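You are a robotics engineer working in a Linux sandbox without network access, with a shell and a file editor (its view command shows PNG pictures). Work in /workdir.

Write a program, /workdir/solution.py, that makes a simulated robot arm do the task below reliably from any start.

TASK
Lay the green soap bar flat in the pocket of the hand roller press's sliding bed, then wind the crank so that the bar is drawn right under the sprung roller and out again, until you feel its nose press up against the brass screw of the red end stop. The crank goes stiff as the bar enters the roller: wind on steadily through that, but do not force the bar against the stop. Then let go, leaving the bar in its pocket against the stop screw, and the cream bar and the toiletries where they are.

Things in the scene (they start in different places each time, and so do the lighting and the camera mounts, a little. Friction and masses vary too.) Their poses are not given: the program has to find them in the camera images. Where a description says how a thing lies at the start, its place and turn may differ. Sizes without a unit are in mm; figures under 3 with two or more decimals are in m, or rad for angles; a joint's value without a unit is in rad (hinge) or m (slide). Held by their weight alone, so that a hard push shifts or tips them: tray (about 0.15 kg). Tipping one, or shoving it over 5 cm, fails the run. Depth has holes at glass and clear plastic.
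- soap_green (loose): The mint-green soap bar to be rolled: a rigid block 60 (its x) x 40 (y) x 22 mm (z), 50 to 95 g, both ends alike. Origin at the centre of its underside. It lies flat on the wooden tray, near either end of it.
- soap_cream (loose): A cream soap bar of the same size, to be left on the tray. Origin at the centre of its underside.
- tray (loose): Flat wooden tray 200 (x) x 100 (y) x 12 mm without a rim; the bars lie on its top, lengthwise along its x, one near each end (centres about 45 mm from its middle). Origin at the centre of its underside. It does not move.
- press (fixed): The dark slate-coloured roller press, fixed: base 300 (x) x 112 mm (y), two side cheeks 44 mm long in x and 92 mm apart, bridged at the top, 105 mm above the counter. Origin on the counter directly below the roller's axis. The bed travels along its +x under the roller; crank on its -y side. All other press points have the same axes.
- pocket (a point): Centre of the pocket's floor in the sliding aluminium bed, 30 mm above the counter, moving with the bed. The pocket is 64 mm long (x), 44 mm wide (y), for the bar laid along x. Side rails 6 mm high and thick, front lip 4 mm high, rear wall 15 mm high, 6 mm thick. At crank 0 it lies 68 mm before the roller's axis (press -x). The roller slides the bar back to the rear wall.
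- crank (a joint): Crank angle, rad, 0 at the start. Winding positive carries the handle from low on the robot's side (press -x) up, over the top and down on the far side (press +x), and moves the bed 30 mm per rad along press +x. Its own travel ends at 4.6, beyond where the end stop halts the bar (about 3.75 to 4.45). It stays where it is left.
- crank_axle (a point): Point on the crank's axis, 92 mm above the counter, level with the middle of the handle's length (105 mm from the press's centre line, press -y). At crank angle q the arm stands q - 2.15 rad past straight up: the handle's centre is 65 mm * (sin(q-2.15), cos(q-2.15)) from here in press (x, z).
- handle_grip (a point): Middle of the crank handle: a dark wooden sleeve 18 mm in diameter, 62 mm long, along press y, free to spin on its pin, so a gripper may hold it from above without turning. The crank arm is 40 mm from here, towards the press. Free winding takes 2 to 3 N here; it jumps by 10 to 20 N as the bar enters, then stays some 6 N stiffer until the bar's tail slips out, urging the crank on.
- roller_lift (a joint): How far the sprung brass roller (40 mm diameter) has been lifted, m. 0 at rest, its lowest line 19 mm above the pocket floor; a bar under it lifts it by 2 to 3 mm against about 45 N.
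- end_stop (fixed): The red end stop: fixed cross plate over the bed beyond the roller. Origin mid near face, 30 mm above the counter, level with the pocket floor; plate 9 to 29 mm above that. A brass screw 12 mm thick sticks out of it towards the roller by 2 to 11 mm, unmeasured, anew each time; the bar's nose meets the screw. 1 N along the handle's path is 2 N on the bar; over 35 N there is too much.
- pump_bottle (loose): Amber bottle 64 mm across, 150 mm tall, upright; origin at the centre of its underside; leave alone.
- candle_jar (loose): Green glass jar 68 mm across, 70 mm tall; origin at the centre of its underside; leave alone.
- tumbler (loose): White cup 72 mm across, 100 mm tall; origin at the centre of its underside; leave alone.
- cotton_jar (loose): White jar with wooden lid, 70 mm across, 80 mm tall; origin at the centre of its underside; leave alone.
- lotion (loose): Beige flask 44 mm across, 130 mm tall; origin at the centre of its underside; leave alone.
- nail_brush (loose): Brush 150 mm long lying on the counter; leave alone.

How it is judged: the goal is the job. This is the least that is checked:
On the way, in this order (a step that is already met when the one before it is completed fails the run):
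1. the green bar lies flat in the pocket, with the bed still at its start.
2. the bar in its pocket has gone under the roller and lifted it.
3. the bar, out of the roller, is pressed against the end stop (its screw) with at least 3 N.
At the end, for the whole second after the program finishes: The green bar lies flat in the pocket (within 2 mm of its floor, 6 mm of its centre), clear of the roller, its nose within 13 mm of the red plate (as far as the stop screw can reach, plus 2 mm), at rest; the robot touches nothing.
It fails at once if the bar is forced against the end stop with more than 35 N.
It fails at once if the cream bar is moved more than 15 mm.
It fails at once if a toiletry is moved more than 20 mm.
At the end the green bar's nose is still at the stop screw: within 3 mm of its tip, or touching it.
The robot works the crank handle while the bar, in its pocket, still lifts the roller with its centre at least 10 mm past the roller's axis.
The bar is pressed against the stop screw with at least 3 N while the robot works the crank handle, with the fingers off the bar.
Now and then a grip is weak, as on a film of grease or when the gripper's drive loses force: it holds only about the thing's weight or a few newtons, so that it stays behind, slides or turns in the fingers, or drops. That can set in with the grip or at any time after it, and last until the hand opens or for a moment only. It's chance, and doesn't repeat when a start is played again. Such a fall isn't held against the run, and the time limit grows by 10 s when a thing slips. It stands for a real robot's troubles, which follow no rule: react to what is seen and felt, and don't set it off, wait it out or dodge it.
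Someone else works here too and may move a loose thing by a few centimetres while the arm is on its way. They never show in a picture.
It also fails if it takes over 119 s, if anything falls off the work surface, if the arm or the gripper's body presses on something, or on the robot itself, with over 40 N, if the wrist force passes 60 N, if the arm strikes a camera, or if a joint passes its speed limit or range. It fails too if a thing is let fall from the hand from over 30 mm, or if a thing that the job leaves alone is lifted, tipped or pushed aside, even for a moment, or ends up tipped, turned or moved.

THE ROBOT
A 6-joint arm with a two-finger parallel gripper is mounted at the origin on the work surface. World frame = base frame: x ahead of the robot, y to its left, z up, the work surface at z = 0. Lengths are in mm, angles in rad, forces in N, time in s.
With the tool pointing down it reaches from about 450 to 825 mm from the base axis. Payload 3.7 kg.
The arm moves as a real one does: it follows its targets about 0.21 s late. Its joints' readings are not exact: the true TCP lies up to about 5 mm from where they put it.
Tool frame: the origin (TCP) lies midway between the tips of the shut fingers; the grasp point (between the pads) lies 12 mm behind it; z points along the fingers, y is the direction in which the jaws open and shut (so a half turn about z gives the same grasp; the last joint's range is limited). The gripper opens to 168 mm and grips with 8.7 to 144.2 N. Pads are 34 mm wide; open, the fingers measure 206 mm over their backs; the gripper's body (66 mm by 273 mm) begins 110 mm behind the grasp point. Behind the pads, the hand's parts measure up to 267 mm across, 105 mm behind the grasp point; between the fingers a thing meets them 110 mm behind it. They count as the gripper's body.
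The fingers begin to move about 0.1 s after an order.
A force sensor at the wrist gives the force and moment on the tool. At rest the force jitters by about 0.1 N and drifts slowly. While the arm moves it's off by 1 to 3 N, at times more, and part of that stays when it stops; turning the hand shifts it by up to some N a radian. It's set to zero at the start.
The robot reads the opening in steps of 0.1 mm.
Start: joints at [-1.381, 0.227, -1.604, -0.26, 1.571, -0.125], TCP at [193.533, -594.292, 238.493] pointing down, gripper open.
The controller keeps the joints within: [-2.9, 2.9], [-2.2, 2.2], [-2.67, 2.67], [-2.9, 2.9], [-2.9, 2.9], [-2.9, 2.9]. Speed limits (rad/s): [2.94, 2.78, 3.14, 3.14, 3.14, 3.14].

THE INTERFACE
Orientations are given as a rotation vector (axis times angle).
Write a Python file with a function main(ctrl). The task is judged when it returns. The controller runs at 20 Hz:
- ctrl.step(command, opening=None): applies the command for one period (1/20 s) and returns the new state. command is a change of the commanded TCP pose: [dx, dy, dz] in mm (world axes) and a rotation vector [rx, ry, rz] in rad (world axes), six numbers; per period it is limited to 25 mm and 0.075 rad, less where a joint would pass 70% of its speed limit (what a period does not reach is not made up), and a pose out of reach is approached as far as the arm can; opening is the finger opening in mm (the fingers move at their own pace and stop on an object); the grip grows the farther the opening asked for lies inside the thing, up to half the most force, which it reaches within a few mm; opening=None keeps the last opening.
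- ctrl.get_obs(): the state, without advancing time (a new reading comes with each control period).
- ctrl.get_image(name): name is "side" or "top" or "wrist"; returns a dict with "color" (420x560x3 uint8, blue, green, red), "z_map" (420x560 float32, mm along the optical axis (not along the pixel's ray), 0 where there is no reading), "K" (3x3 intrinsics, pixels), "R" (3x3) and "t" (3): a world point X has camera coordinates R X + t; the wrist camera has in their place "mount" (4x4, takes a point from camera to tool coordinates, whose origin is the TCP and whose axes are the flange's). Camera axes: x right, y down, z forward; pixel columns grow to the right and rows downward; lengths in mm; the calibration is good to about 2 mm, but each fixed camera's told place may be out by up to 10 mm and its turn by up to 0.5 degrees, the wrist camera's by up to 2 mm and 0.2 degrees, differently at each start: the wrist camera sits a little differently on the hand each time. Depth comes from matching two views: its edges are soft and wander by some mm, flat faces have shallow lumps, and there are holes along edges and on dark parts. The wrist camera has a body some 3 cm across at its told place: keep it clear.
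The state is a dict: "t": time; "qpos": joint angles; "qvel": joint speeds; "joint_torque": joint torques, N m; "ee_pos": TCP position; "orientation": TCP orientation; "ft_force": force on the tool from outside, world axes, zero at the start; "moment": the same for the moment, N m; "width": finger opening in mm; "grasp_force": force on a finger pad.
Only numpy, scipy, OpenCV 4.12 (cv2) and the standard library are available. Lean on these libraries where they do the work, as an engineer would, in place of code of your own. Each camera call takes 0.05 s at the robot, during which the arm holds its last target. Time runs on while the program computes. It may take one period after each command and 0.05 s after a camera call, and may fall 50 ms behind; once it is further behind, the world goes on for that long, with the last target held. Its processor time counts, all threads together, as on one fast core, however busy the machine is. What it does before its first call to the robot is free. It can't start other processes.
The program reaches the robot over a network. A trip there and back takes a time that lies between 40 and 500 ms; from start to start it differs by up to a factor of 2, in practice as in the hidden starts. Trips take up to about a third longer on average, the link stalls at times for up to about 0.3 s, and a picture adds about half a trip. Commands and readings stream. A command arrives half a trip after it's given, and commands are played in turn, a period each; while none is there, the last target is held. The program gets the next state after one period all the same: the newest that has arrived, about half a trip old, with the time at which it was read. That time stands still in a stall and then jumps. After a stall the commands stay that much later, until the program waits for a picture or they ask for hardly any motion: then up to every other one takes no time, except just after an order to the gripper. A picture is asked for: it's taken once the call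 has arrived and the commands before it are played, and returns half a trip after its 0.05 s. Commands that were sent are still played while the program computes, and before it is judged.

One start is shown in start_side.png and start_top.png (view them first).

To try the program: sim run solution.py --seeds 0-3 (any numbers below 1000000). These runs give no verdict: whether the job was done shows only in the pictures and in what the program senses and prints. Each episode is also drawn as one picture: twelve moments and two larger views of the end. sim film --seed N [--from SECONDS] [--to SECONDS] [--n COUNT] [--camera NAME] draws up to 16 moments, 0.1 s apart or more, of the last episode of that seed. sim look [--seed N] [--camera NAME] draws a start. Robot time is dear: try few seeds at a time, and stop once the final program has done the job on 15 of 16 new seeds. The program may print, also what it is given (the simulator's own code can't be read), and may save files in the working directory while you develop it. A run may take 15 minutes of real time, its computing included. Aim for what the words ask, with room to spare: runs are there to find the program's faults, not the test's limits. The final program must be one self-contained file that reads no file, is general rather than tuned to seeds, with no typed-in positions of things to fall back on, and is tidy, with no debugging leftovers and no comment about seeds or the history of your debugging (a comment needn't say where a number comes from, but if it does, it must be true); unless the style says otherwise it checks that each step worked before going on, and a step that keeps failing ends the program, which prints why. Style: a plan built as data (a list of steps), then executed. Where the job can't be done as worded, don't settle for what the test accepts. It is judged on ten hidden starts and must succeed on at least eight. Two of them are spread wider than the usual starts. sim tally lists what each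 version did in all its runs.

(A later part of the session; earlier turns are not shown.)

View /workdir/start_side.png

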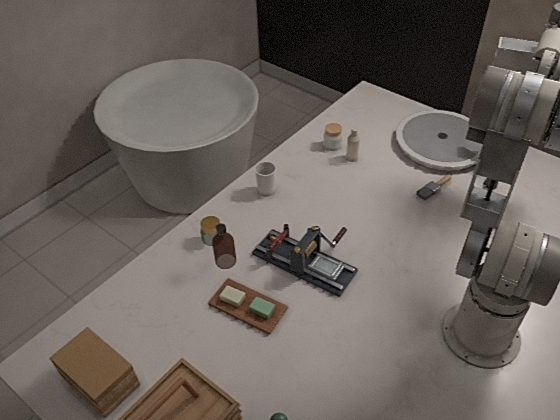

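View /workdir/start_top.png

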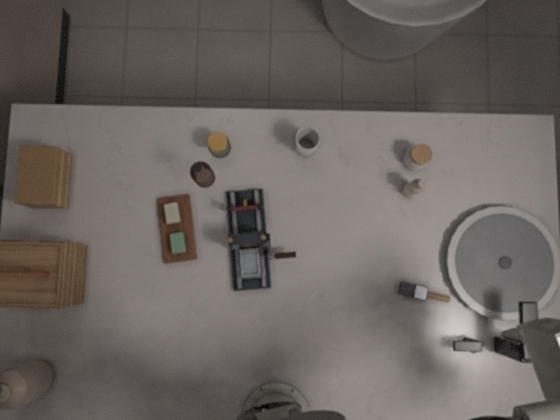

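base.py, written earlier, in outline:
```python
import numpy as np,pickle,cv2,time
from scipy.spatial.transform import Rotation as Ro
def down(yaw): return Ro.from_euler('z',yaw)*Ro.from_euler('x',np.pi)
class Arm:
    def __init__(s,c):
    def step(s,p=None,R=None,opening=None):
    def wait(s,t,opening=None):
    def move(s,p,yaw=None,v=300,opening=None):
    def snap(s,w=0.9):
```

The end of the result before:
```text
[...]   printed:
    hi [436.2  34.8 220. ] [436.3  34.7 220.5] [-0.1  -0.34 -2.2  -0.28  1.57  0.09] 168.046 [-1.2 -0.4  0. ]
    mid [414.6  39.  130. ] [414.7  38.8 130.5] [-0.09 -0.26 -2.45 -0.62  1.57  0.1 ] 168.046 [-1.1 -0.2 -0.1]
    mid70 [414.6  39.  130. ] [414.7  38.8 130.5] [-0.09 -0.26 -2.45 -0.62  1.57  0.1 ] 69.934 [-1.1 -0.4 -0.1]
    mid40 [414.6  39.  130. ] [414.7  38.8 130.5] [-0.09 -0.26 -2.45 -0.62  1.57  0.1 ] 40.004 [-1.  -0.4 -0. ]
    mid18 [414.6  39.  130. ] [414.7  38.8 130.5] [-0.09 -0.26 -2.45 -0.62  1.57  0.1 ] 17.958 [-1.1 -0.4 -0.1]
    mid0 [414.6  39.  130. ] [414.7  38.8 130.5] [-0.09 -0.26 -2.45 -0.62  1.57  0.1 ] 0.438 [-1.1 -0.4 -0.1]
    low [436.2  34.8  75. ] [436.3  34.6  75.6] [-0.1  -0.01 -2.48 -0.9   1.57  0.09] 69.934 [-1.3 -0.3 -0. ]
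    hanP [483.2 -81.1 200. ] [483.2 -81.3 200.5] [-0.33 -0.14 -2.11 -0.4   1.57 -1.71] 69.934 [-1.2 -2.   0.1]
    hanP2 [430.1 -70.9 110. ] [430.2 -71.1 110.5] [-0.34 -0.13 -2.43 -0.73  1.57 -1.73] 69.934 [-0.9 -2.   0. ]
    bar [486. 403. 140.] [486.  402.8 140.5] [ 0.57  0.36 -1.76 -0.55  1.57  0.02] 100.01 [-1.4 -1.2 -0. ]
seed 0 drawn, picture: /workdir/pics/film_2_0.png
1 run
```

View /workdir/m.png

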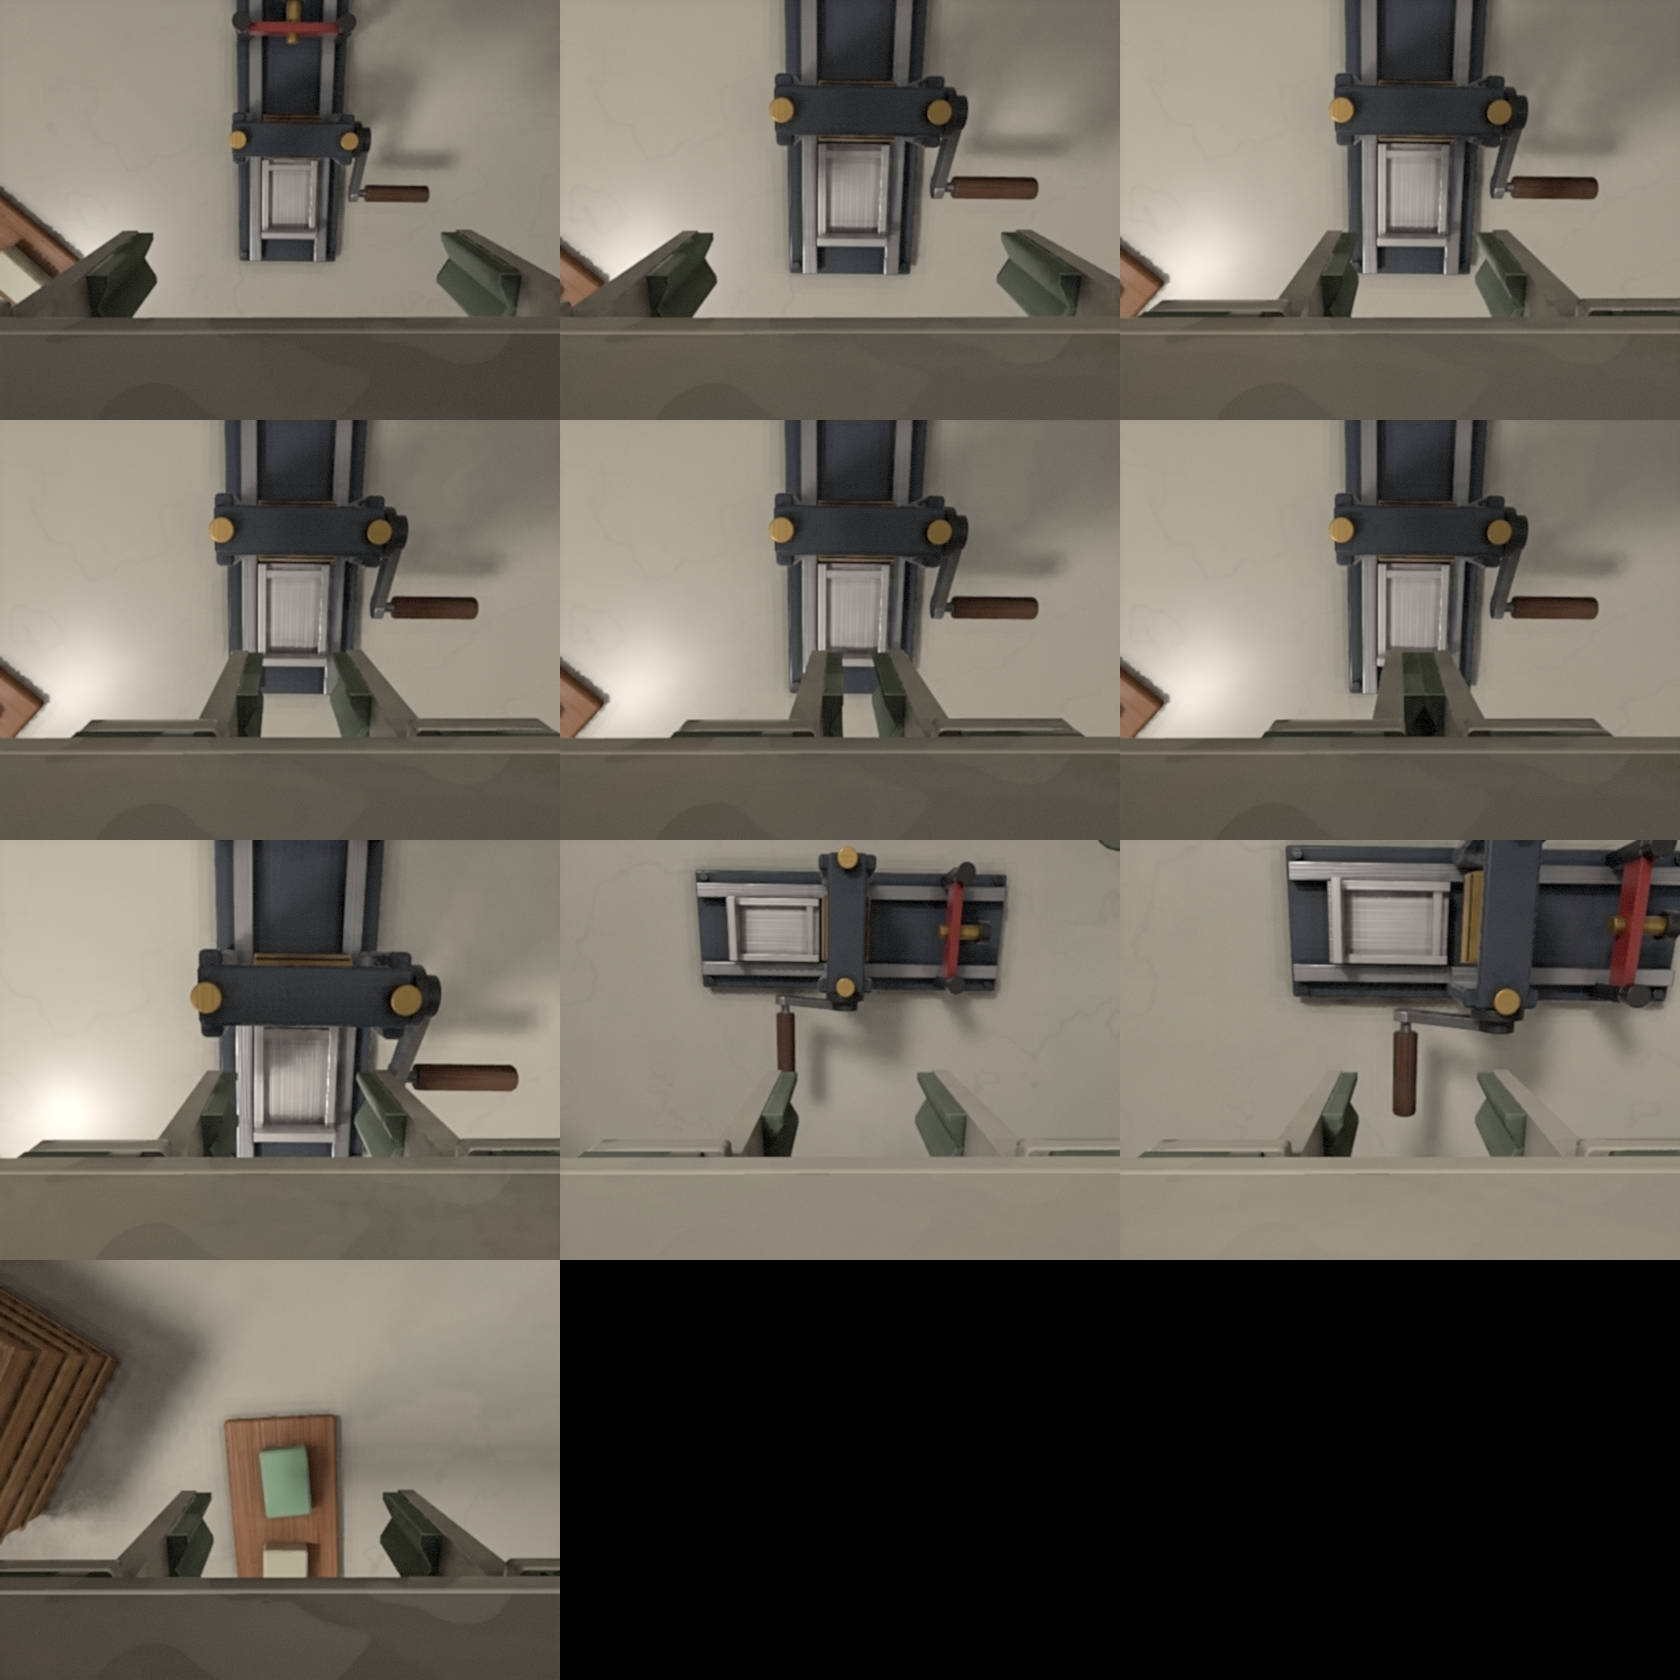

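```bash
cd /workdir; cat > a1.py <<'E'
from base import *
d,_=pickle.load(open('d/p1.pk','rb'))
yaw=-0.19;O=np.array([503,22,0]);Rz=Ro.from_euler('z',yaw).as_matrix()
for k in ['hi','mid','low','hanP','hanP2','bar']:
    im=d[k];P=cloud(im);ok=im['z_map']>0;Q=(P-O)@Rz
    t=ok&(abs(P[...,2])<7)
    A=np.c_[P[t][:,:2]-im['cmd'][:2],np.ones(t.sum())];co=np.linalg.lstsq(A,P[t][:,2],rcond=None)[0];print(k,'table',co.round(4),np.std(A@co-P[t][:,2]))
    h=cv2.cvtColor(im['color'],cv2.COLOR_BGR2HSV)
    m=((h[...,0]>12)&(h[...,0]<30)&(h[...,1]>100)&(P[...,2]>95)&ok).astype('u1')
    n,l,st,ce=cv2.connectedComponentsWithStats(m)
    for i in range(1,n):
        if st[i,4]>40:print('  knob',st[i,4],np.median(Q[l==i],0).round(1),np.median(h[l==i],0))
    m=((h[...,0]<15)&(h[...,1]>80)&(abs(Q[...,1]+105)<25)&ok&(Q[...,2]>40))
    if m.any():print('  handle',np.percentile(Q[m],[2,50,98],axis=0).round(1).tolist(),np.median(h[m],0))
    for nm,(x,y) in dict(pocket=(-68,0),bridge=(0,0),rail=(-120,37),base=(-130,0)).items():
        m=ok&(abs(Q[...,0]-x)<8)&(abs(Q[...,1]-y)<5)
        if m.any():print('  ',nm,np.median(Q[m][:,2]).round(1),np.std(Q[m][:,2]).round(1))
out=[]
for k in['mid','hanP2','bar']:
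    im=d[k];P=cloud(im)
    out.append(np.hstack([im['color'],cv2.applyColorMap((np.clip(P[...,2]/(120 if k!='bar' else 40)*255,0,255)*(im['z_map']>0)).astype('u1'),cv2.COLORMAP_TURBO)])[:320])
cv2.imwrite('m.png',cv2.resize(np.vstack(out),None,fx=1.7,fy=1.7,interpolation=2))
im=d['mid40'];P=cloud(im);T=(P-im['o']['ee_pos'])@Ro.from_rotvec(im['o']['orientation']).as_matrix()
ok=im['z_map']>0
for z in range(0,-130,-8):
    m=ok&(abs(T[...,2]-z)<3)&(T[...,1]>0)&(T[...,0]<40)
    if m.sum()>5:print(z,np.percentile(T[m][:,:2],[2,98],axis=0).T.round(1).tolist())
E
python3 a1.py
```

View /workdir/m.png

View /workdir/pics/film_2_0.png

```text
hi table [3.8000e-03 3.1000e-03 5.4208e+00] 0.7624900399191221
  knob 256 [ -4.9  41.9 118.2] [ 19.  125.5 156. ]
  knob 310 [ -6.5 -48.7 117.7] [ 19.  121.  132.5]
  handle [[-68.9, -129.2, 58.7], [-60.6, -105.3, 69.2], [-54.4, -80.9, 71.5]] [ 11. 113.  66.]
   pocket 35.5 30.2
   bridge 110.5 0.8
   rail 29.0 1.8
   base 19.2 0.9
mid table [4.3000e-03 3.8000e-03 5.0086e+00] 0.712248081115261
  knob 521 [ -5.3  41.9 117.8] [ 19. 132. 147.]
  knob 635 [ -7.  -49.  117.1] [ 19. 138. 106.]
  handle [[-69.1, -129.1, 56.6], [-60.0, -104.7, 68.6], [-53.9, -80.8, 70.6]] [ 11. 114.  74.]
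   pocket 35.0 56.8
   bridge 109.9 0.7
   rail 28.9 19.9
   base 18.7 0.8
low table [4.500e-03 4.100e-03 4.745e+00] 0.6902906867125957
  knob 853 [ -5.2  42.  117.6] [ 19. 137. 135.]
  knob 932 [ -6.6 -49.1 116.8] [ 19. 141. 119.]
  handle [[-68.5, -129.0, 61.2], [-58.9, -105.2, 68.0], [-53.1, -81.0, 70.0]] [ 11. 114.  72.]
   pocket 34.7 12.2
   bridge 109.6 0.7
   rail 28.6 5.3
   base 18.7 3.1
hanP table [1.9000e-03 1.4000e-03 5.6195e+00] 0.7284102878619039
  knob 397 [ -2.9  42.5 118. ] [ 19. 130. 156.]
  knob 302 [ -3.9 -49.3 117.7] [ 19. 127. 145.]
  handle [[-68.0, -126.7, 52.8], [-58.4, -103.6, 69.5], [-51.7, -80.9, 71.9]] [ 11. 114.  68.]
   pocket 35.6 0.9
   bridge 110.6 0.7
   rail 29.5 1.0
   base 19.7 0.8
hanP2 table [2.4000e-03 1.8000e-03 5.0048e+00] 0.7308774567724458
  knob 653 [ -4.6 -49.3 117.4] [ 19. 136. 139.]
  handle [[-66.8, -129.0, 58.7], [-59.7, -103.6, 68.8], [-51.9, -81.0, 70.7]] [ 11. 113.  70.]
   pocket 35.1 0.7
   bridge 109.9 0.7
   rail 28.9 1.3
   base 19.0 0.8
bar table [1.0000e-03 4.5000e-03 5.8005e+00] 0.6434072513274766
  knob 7061 [-138.1  538.9  114.5] [ 14. 138.  79.]
0 [[-27.8, 15.2], [17.7, 50.5]]
-8 [[-19.0, 17.0], [21.4, 45.7]]
-16 [[-14.2, 17.2], [21.3, 37.7]]
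-24 [[-14.5, 17.4], [21.3, 44.9]]
-32 [[-14.4, 17.3], [20.9, 43.0]]
-40 [[-12.4, 17.2], [21.0, 42.3]]
-48 [[-10.9, 17.1], [21.3, 41.3]]
-56 [[-8.0, 17.1], [21.1, 39.7]]
-64 [[-3.1, 17.0], [21.3, 39.3]]
-72 [[0.2, 17.3], [28.7, 68.1]]
-80 [[4.9, 17.5], [29.3, 61.3]]
-88 [[8.4, 17.5], [27.3, 59.2]]
-96 [[12.6, 20.3], [19.7, 72.5]]
-104 [[16.4, 24.3], [16.2, 77.6]]
-112 [[22.4, 27.7], [29.9, 70.1]]
-120 [[25.6, 28.0], [15.2, 67.8]]
-128 [[28.8, 31.8], [2.4, 63.5]]
```

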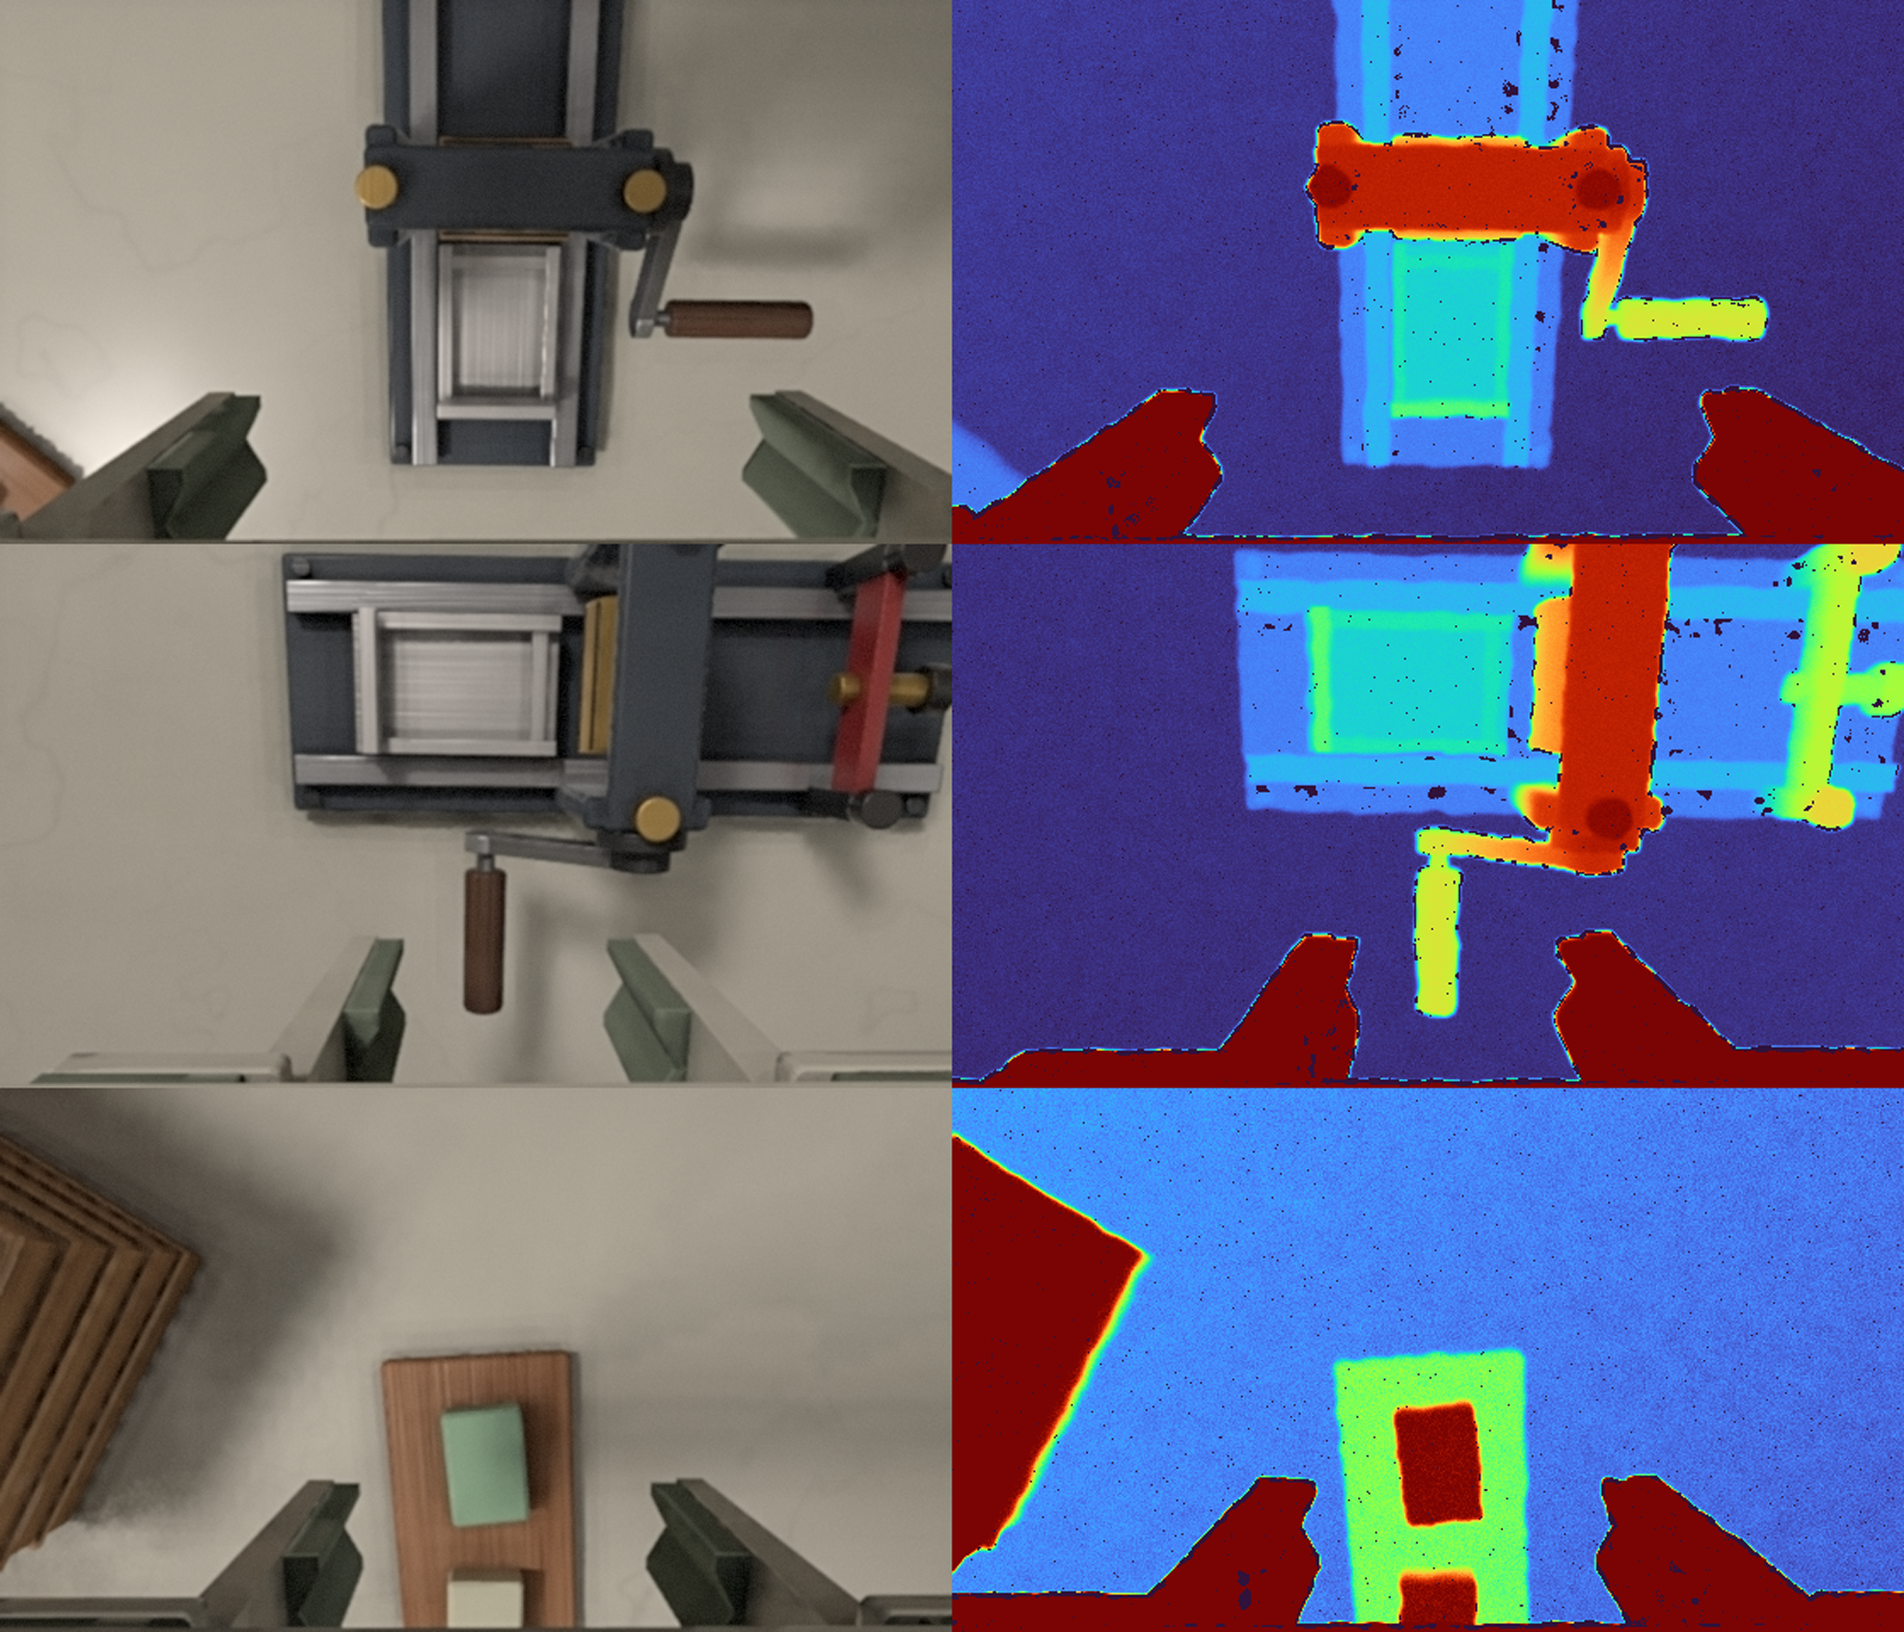

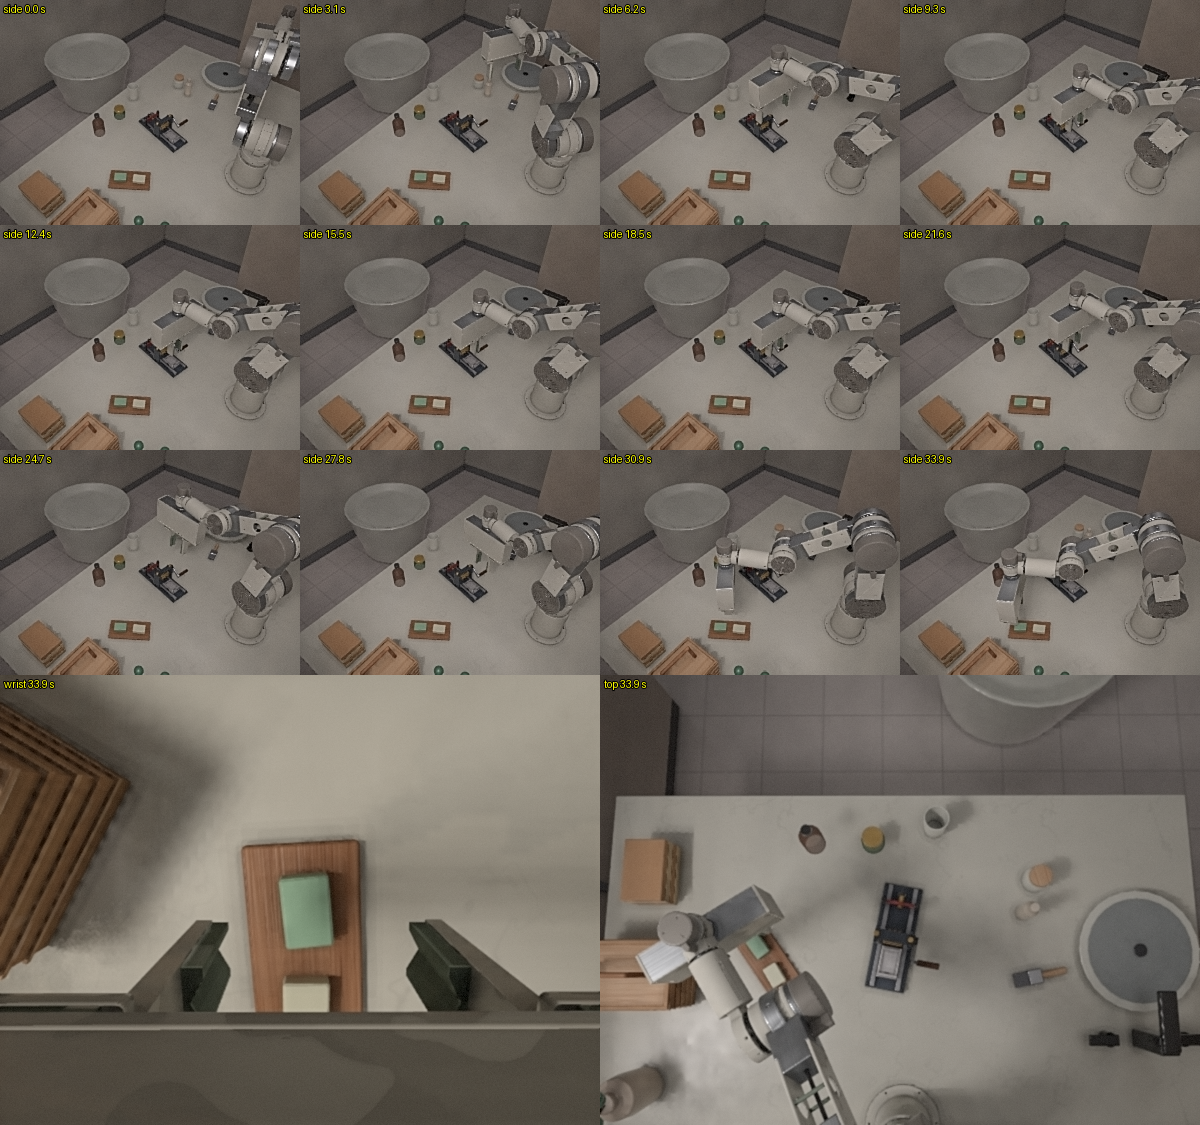

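```bash
cd /workdir; cat > part1.py <<'E'
"""Lay the green soap bar in the roller press and wind it through to the end stop.

Lengths are in mm, angles in rad, forces in N. The job is the list PLAN near the end.
"""
from collections import namedtuple
from dataclasses import dataclass

import cv2
import numpy as np
from scipy.spatial.transform import Rotation

cv2.setNumThreads(1)

DT = 0.05
UP = np.array([0.0, 0.0, 1.0])

# The bar.
BAR_LENGTH, BAR_WIDTH, BAR_HEIGHT = 60.0, 40.0, 22.0

# The press, in its own frame.
POCKET = np.array([-68.0, 0.0, 30.0])
BRIDGE_TOP = 105.0
KNOB_TOP, KNOB_SPACING = 112.5, 92.0
AXLE = np.array([0.0, -105.0, 92.0])
CRANK_RADIUS, CRANK_PHASE, CRANK_END = 65.0, 2.15, 4.6
HANDLE_RADIUS = 9.0
BED_PER_RAD = 30.0
NOSE_AT_ZERO = -40.0            # the bar's nose at crank 0, tail against the rear wall
SCREW_HEIGHT = 49.0

# The hand.
PAD_HALF_WIDTH = 17.0
FINGER_THICKNESS = 19.0


class StepFailed(Exception):
    """A step's check did not pass."""


def require(condition, why):
    if not condition:
        raise StepFailed(why)


# ---------------------------------------------------------------- geometry

@dataclass
class Frame:
    """An upright frame: an origin in the world and a turn about z."""
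    origin: np.ndarray
    yaw: float

    @property
    def axes(self):
        return Rotation.from_euler("z", self.yaw).as_matrix()

    def world(self, local):
        return np.asarray(local, float) @ self.axes.T + self.origin

    def local(self, world):
        return (world - self.origin) @ self.axes


def wrap(angle, period=2 * np.pi):
    return (angle + period / 2) % period - period / 2


def bearing(point):
    return np.arctan2(point[1], point[0])


def radial(q):
    """Unit vector from the axle to the handle at crank angle q, in press axes."""
    return np.array([np.sin(q - CRANK_PHASE), 0.0, np.cos(q - CRANK_PHASE)])


def tangent(q):
    """The handle's direction of travel at crank angle q, in press axes."""
    return radial(q + np.pi / 2)


def fit_plane(points, tolerances):
    """Coefficients of z = a x + b y + c, refitted to the points within each tolerance."""
    design = np.c_[points[:, :2], np.ones(len(points))]
    plane = np.array([0.0, 0.0, np.median(points[:, 2])])
    for tolerance in tolerances:
        near = np.abs(design @ plane - points[:, 2]) < tolerance
        if near.sum() >= 10:
            plane = np.linalg.lstsq(design[near], points[near, 2], rcond=None)[0]
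    return plane


def blobs(mask, min_area):
    """The connected regions of a mask, largest first."""
    count, labels, stats, _ = cv2.connectedComponentsWithStats(mask.astype(np.uint8))
    order = sorted(range(1, count), key=lambda i: -stats[i, cv2.CC_STAT_AREA])
    return [labels == i for i in order if stats[i, cv2.CC_STAT_AREA] >= min_area]


def morph(mask, operation, size):
    kernel = np.ones((size, size), np.uint8)
    return cv2.morphologyEx(mask.astype(np.uint8), operation, kernel) > 0


# ---------------------------------------------------------------- perception

class View:
    """A picture with a world point, a height over the counter and a colour for each pixel."""

    def __init__(self, image, state=None):
        self.K = image["K"]
        if state is None:
            self.rotation, self.eye = image["R"].T, -image["R"].T @ image["t"]
        else:
            hand = Rotation.from_rotvec(state["orientation"]).as_matrix()
            self.rotation = hand @ image["mount"][:3, :3]
            self.eye = hand @ image["mount"][:3, 3] + state["ee_pos"]
        depth = image["z_map"]
        rows, cols = np.indices(depth.shape, np.float32)
        to_ray = (self.rotation @ np.linalg.inv(self.K)).astype(np.float32)
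        self.rays = cv2.transform(np.dstack([cols, rows, np.ones_like(cols)]), to_ray)
        self.points = self.rays * depth[..., None] + self.eye.astype(np.float32)
        self.valid = depth > 0
        if state is not None:
            self.valid &= ~self._hand_pixels(hand, state)

        sample = self.points[::6, ::6]
        on_counter = self.valid[::6, ::6] & (np.abs(sample[..., 2]) < 25)
        require(on_counter.sum() > 100, "the counter is not in view")
        self.counter = fit_plane(sample[on_counter], (8, 5, 3))
        self.height = self.points[..., 2] - self.counter_z(self.points)

        on_counter &= np.abs(self.height[::6, ::6]) < 4
        white = np.median(image["color"][::6, ::6][on_counter], axis=0)
        self.blue, self.green, self.red = cv2.split(
            (image["color"] + np.float32(1)) / white.astype(np.float32))

    def _hand_pixels(self, hand, state):
        tool = (self.points - state["ee_pos"].astype(np.float32)) @ hand.astype(np.float32)
        x, y, z = cv2.split(tool)
        fingers = (np.abs(x) < PAD_HALF_WIDTH + 4) & (z < 4) & (np.abs(y) > state["width"] / 2 - 3)
        return fingers | ((z < -35) & (x < 45) & (np.abs(y) > state["width"] / 2 - 6)) | (z < -100)

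    def counter_z(self, point):
        a, b, c = self.counter.tolist()
        return a * point[..., 0] + b * point[..., 1] + c

    def plan_view(self, layer, frame, z, half, scale):
        """A layer of the picture as if painted on the level z of a frame: rows y, columns x."""
        corner = frame.world([-half, -half, z]) - self.eye
        plane = np.c_[frame.axes[:, :2] / scale, corner]
        size = int(2 * half * scale) + 1
        return cv2.warpPerspective(layer.astype(np.float32), self.K @ self.rotation.T @ plane,
                                   (size, size), flags=cv2.INTER_LINEAR | cv2.WARP_INVERSE_MAP)

    def footprint(self, mask, frame, thickness, half, scale=4):
        """The (x, y) points of an upright prism whose top lies at the frame's origin.

        Its outline in the picture includes side faces; what the outline covers at both the
        top's and the bottom's level does not.
        """
        soft = cv2.GaussianBlur(mask.astype(np.float32), (3, 3), 0)
        top, bottom = (self.plan_view(soft, frame, z, half, scale) for z in (0, -thickness))
        return np.argwhere(np.minimum(top, bottom) > 0.5)[:, ::-1] / scale - half


def press_relief(cell):
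    """The press's heights seen from above: rows y, columns x, centred on its origin."""
    y, x = np.mgrid[-18:19, -41:42] * cell
    relief = np.zeros(x.shape, np.float32)
    relief[(np.abs(x) < 150) & (np.abs(y) < 56)] = 18
    relief[(np.abs(x - POCKET[0]) < 38) & (np.abs(y) < 28)] = 33
    relief[(np.abs(x - 92) < 7) & (np.abs(y) < 50)] = 50
    relief[(np.abs(x) < 20) & (np.abs(y) < 54)] = BRIDGE_TOP
    return cv2.GaussianBlur(relief, (3, 3), 0)


def find_press(view):
    """The press's rough frame, by matching its relief to the overhead view."""
    cell, size = 4.0, 300
    corner = np.array([0.0, -size * cell / 2])
    seen = view.valid & (view.height > -15)
    cells = np.rint((view.points[seen][:, :2] - corner) / cell).astype(int)
    inside = ((cells >= 0) & (cells < size)).all(axis=1)
    relief = np.zeros((size, size), np.float32)
    np.maximum.at(relief, tuple(cells[inside].T[::-1]), view.height[seen][inside])
    relief = cv2.morphologyEx(np.minimum(relief, 120), cv2.MORPH_CLOSE, np.ones((3, 3)))

    template = press_relief(cell)
    matches = []
    for degrees in range(-75, 76, 3):
        turn = cv2.getRotationMatrix2D((size / 2, size / 2), degrees, 1)
        scores = cv2.matchTemplate(cv2.warpAffine(relief, turn, (size, size)), template,
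                                   cv2.TM_CCOEFF_NORMED)
        _, score, _, place = cv2.minMaxLoc(scores)
        centre = np.add(place, np.array(template.shape[::-1]) // 2)
        matches.append((score, degrees, cv2.invertAffineTransform(turn) @ np.r_[centre, 1]))
    score, degrees, centre = max(matches, key=lambda match: match[0])
    require(score > 0.6, "the press is not in the overhead view")
    return Frame(np.r_[corner + centre * cell, 0.0], np.radians(degrees))


def refine_press(view, rough):
    """The press's exact frame, from the two brass knobs on its bridge."""
    near = np.linalg.norm(view.points[..., :2] - rough.origin[:2], axis=2) < 95
    high = view.valid & near & (np.abs(view.height - KNOB_TOP + 3) < 9)
    brass = (view.red > 1.35 * view.blue) & (view.red > 0.25)
    brass = morph(brass & morph(high, cv2.MORPH_DILATE, 7), cv2.MORPH_OPEN, 3)
    knobs = []
    for blob in blobs(brass, 100):
        top = view.points[blob & view.valid & (np.abs(view.height - KNOB_TOP) < 3)]
        if len(top) > 0.4 * blob.sum():
            frame = Frame(np.median(top, axis=0), 0.0)
            disc = view.footprint(blob, frame, KNOB_TOP - BRIDGE_TOP, 15)
            knobs.append(frame.world(np.r_[disc.mean(axis=0), 0.0]))
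    require(len(knobs) >= 2, "the press's two knobs are not in view")
    right, left = sorted(knobs[:2], key=lambda knob: rough.local(knob)[1])
    require(abs(np.linalg.norm(left - right) - KNOB_SPACING) < 3, "the knobs do not fit the press")
    press = Frame((left + right) / 2 - KNOB_TOP * UP, bearing(left - right) - np.pi / 2)
    x, y, z = press.local(view.points[high]).T
    press.origin[2] += np.median(z[(np.abs(x) < 10) & (np.abs(y) < 30)]) - BRIDGE_TOP
    return press


def green_pixels(view):
    return (view.green > 1.11 * view.red) & (view.green > 1.04 * view.blue) & (view.green > 0.25)


# The face of the bar that is up: a frame at its middle, its (length, width), its slope.
Face = namedtuple("Face", "frame size tilt")


def top_face(view, blob):
    """A frame on a blob's upper face (turned like the world) and that face's slope."""
    points = view.points[morph(blob, cv2.MORPH_ERODE, 3) & view.valid].astype(float)
    require(len(points) > 20, "no depth on the green bar")
    plane = fit_plane(points, (12, 6, 3, 2))
    on_face = np.abs(points[:, :2] @ plane[:2] + plane[2] - points[:, 2]) < 3
    return Frame(points[on_face].mean(axis=0), 0.0), plane[:2]


def find_bar(view):
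    """The upper face of the green bar, or None if it is not in view."""
    mask = green_pixels(view) & morph(view.valid & (view.height > 6), cv2.MORPH_CLOSE, 5)
    for blob in blobs(morph(mask, cv2.MORPH_OPEN, 3), 60):
        if (blob & view.valid).sum() < 0.7 * blob.sum():
            continue
        frame, slope = top_face(view, blob)
        outline = view.footprint(blob, frame, BAR_HEIGHT - 4, 55, scale=2)
        if len(outline) < 100:
            continue
        centre, (length, width), degrees = cv2.minAreaRect(outline.astype(np.float32))
        if length < width:
            length, width, degrees = width, length, degrees + 90
        if 32 < length < 72 and 15 < width < 50:
            origin = frame.world(np.r_[centre, slope @ centre])
            yaw = bearing(origin) + wrap(np.radians(degrees) - bearing(origin), np.pi)
            return Face(Frame(origin, yaw), (length, width), np.arctan(np.hypot(*slope)))
    return None


def find_crank_angle(view, press):
    """The crank angle at which the wooden handle's skin fits the depth points best."""
    points = press.local(view.points[view.valid & (view.red > 1.15 * view.blue)]) - AXLE
    reach = np.hypot(points[:, 0], points[:, 2])
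    points = points[(np.abs(points[:, 1]) < 29) & (np.abs(reach - CRANK_RADIUS) < 14)]
    require(len(points) > 30, "the crank handle is not in view")
    points = points[::1 + len(points) // 300] * [1, 0, 1]
    angles = np.arange(-0.2, CRANK_END + 0.1, 0.005)
    centres = CRANK_RADIUS * np.array([radial(q) for q in angles])
    offsets = points[None] - centres[:, None]
    misfit = np.minimum(np.abs(np.linalg.norm(offsets, axis=2) - HANDLE_RADIUS), 4)
    misfit[offsets[..., 2] < -3] = 4
    return angles[np.argmin(misfit.mean(axis=1))]


def find_screw_tip(view, press):
    """Press x of the stop screw's tip, from a view taken on the roller's side of it."""
    brass = (view.red > 1.4 * view.blue) & (view.green > 1.2 * view.blue)
    frame = Frame(press.world([85.0, 0.0, SCREW_HEIGHT]), press.yaw)
    return brass, frame
E
cat > a2.py <<'E'
import pickle,time
from part1 import *
d0=pickle.load(open('d/p0.pk','rb'));d,_=pickle.load(open('d/p1.pk','rb'))
t=time.time();v=View(d0['top']);print(time.time()-t);pr=find_press(v);print(pr,time.time()-t);print(find_bar(v),time.time()-t)
for k in d:
    t=time.time();v=View(d[k],d[k]['o'])
    try:
        p=refine_press(v,pr);print(k,p,find_crank_angle(v,p))
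    except StepFailed as e:print(k,e)
    print('   ',find_bar(v),time.time()-t)
out=[]
for k,z in[('low',36),('hanP',49),('hanP2',49)]:
    v=View(d[k],d[k]['o'])
    if k!='hanP2':p=refine_press(v,pr)
    im=v.plan_view(d[k]['color'],p,z,130,6).astype('u1')
    for x in(-100,-36,70,80,90,100):cv2.line(im,((x+130)*6,0),((x+130)*6,2000),(0,255,0))
    for y in(-22,22):cv2.line(im,(0,(y+130)*6),(2000,(y+130)*6),(0,255,0))
    out.append(im[530:1030])
cv2.imwrite('m.png',np.vstack(out))
E
python3 a2.py
```

View /workdir/m.png

```text
0.022447824478149414
Frame(origin=array([1053.42804893, -271.00369821,    0.        ]), yaw=np.float64(-1.1519173063162575)) 0.14082598686218262
Face(frame=Frame(origin=array([483.99866446, 404.53301898,  33.87550856]), yaw=np.float64(0.6578886069865173)), size=(51.18174362182617, 34.870487213134766), tilt=np.float64(0.06105212556894058)) 0.14785122871398926
hi the press's two knobs are not in view
    None 0.02637457847595215
mid the press's two knobs are not in view
    None 0.025599241256713867
mid70 the press's two knobs are not in view
    None 0.030732154846191406
mid40 the press's two knobs are not in view
    None 0.03204512596130371
mid18 the press's two knobs are not in view
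    None 0.03240966796875
mid0 the press's two knobs are not in view
    None 0.030866622924804688
low the press's two knobs are not in view
    None 0.03238344192504883
hanP the press's two knobs are not in view
    None 0.0374751091003418
hanP2 the press's two knobs are not in view
    None 0.0373079776763916
bar the press's two knobs are not in view
    Face(frame=Frame(origin=array([476.41130581, 400.94560653,  39.81660436]), yaw=np.float64(0.6459580447771256)), size=(55.33153533935547, 38.617820739746094), tilt=np.float64(0.004184016394044387)) 0.04646468162536621
Traceback (most recent call last):
  File "/workdir/a2.py", line 14, in <module>
    if k!='hanP2':p=refine_press(v,pr)
                    ~~~~~~~~~~~~^^^^^^
  File "/workdir/part1.py", line 216, in refine_press
    require(len(knobs) >= 2, "the press's two knobs are not in view")
    ~~~~~~~^^^^^^^^^^^^^^^^^^^^^^^^^^^^^^^^^^^^^^^^^^^^^^^^^^^^^^^^^^
  File "/workdir/part1.py", line 42, in require
    raise StepFailed(why)
part1.StepFailed: the press's two knobs are not in view
```

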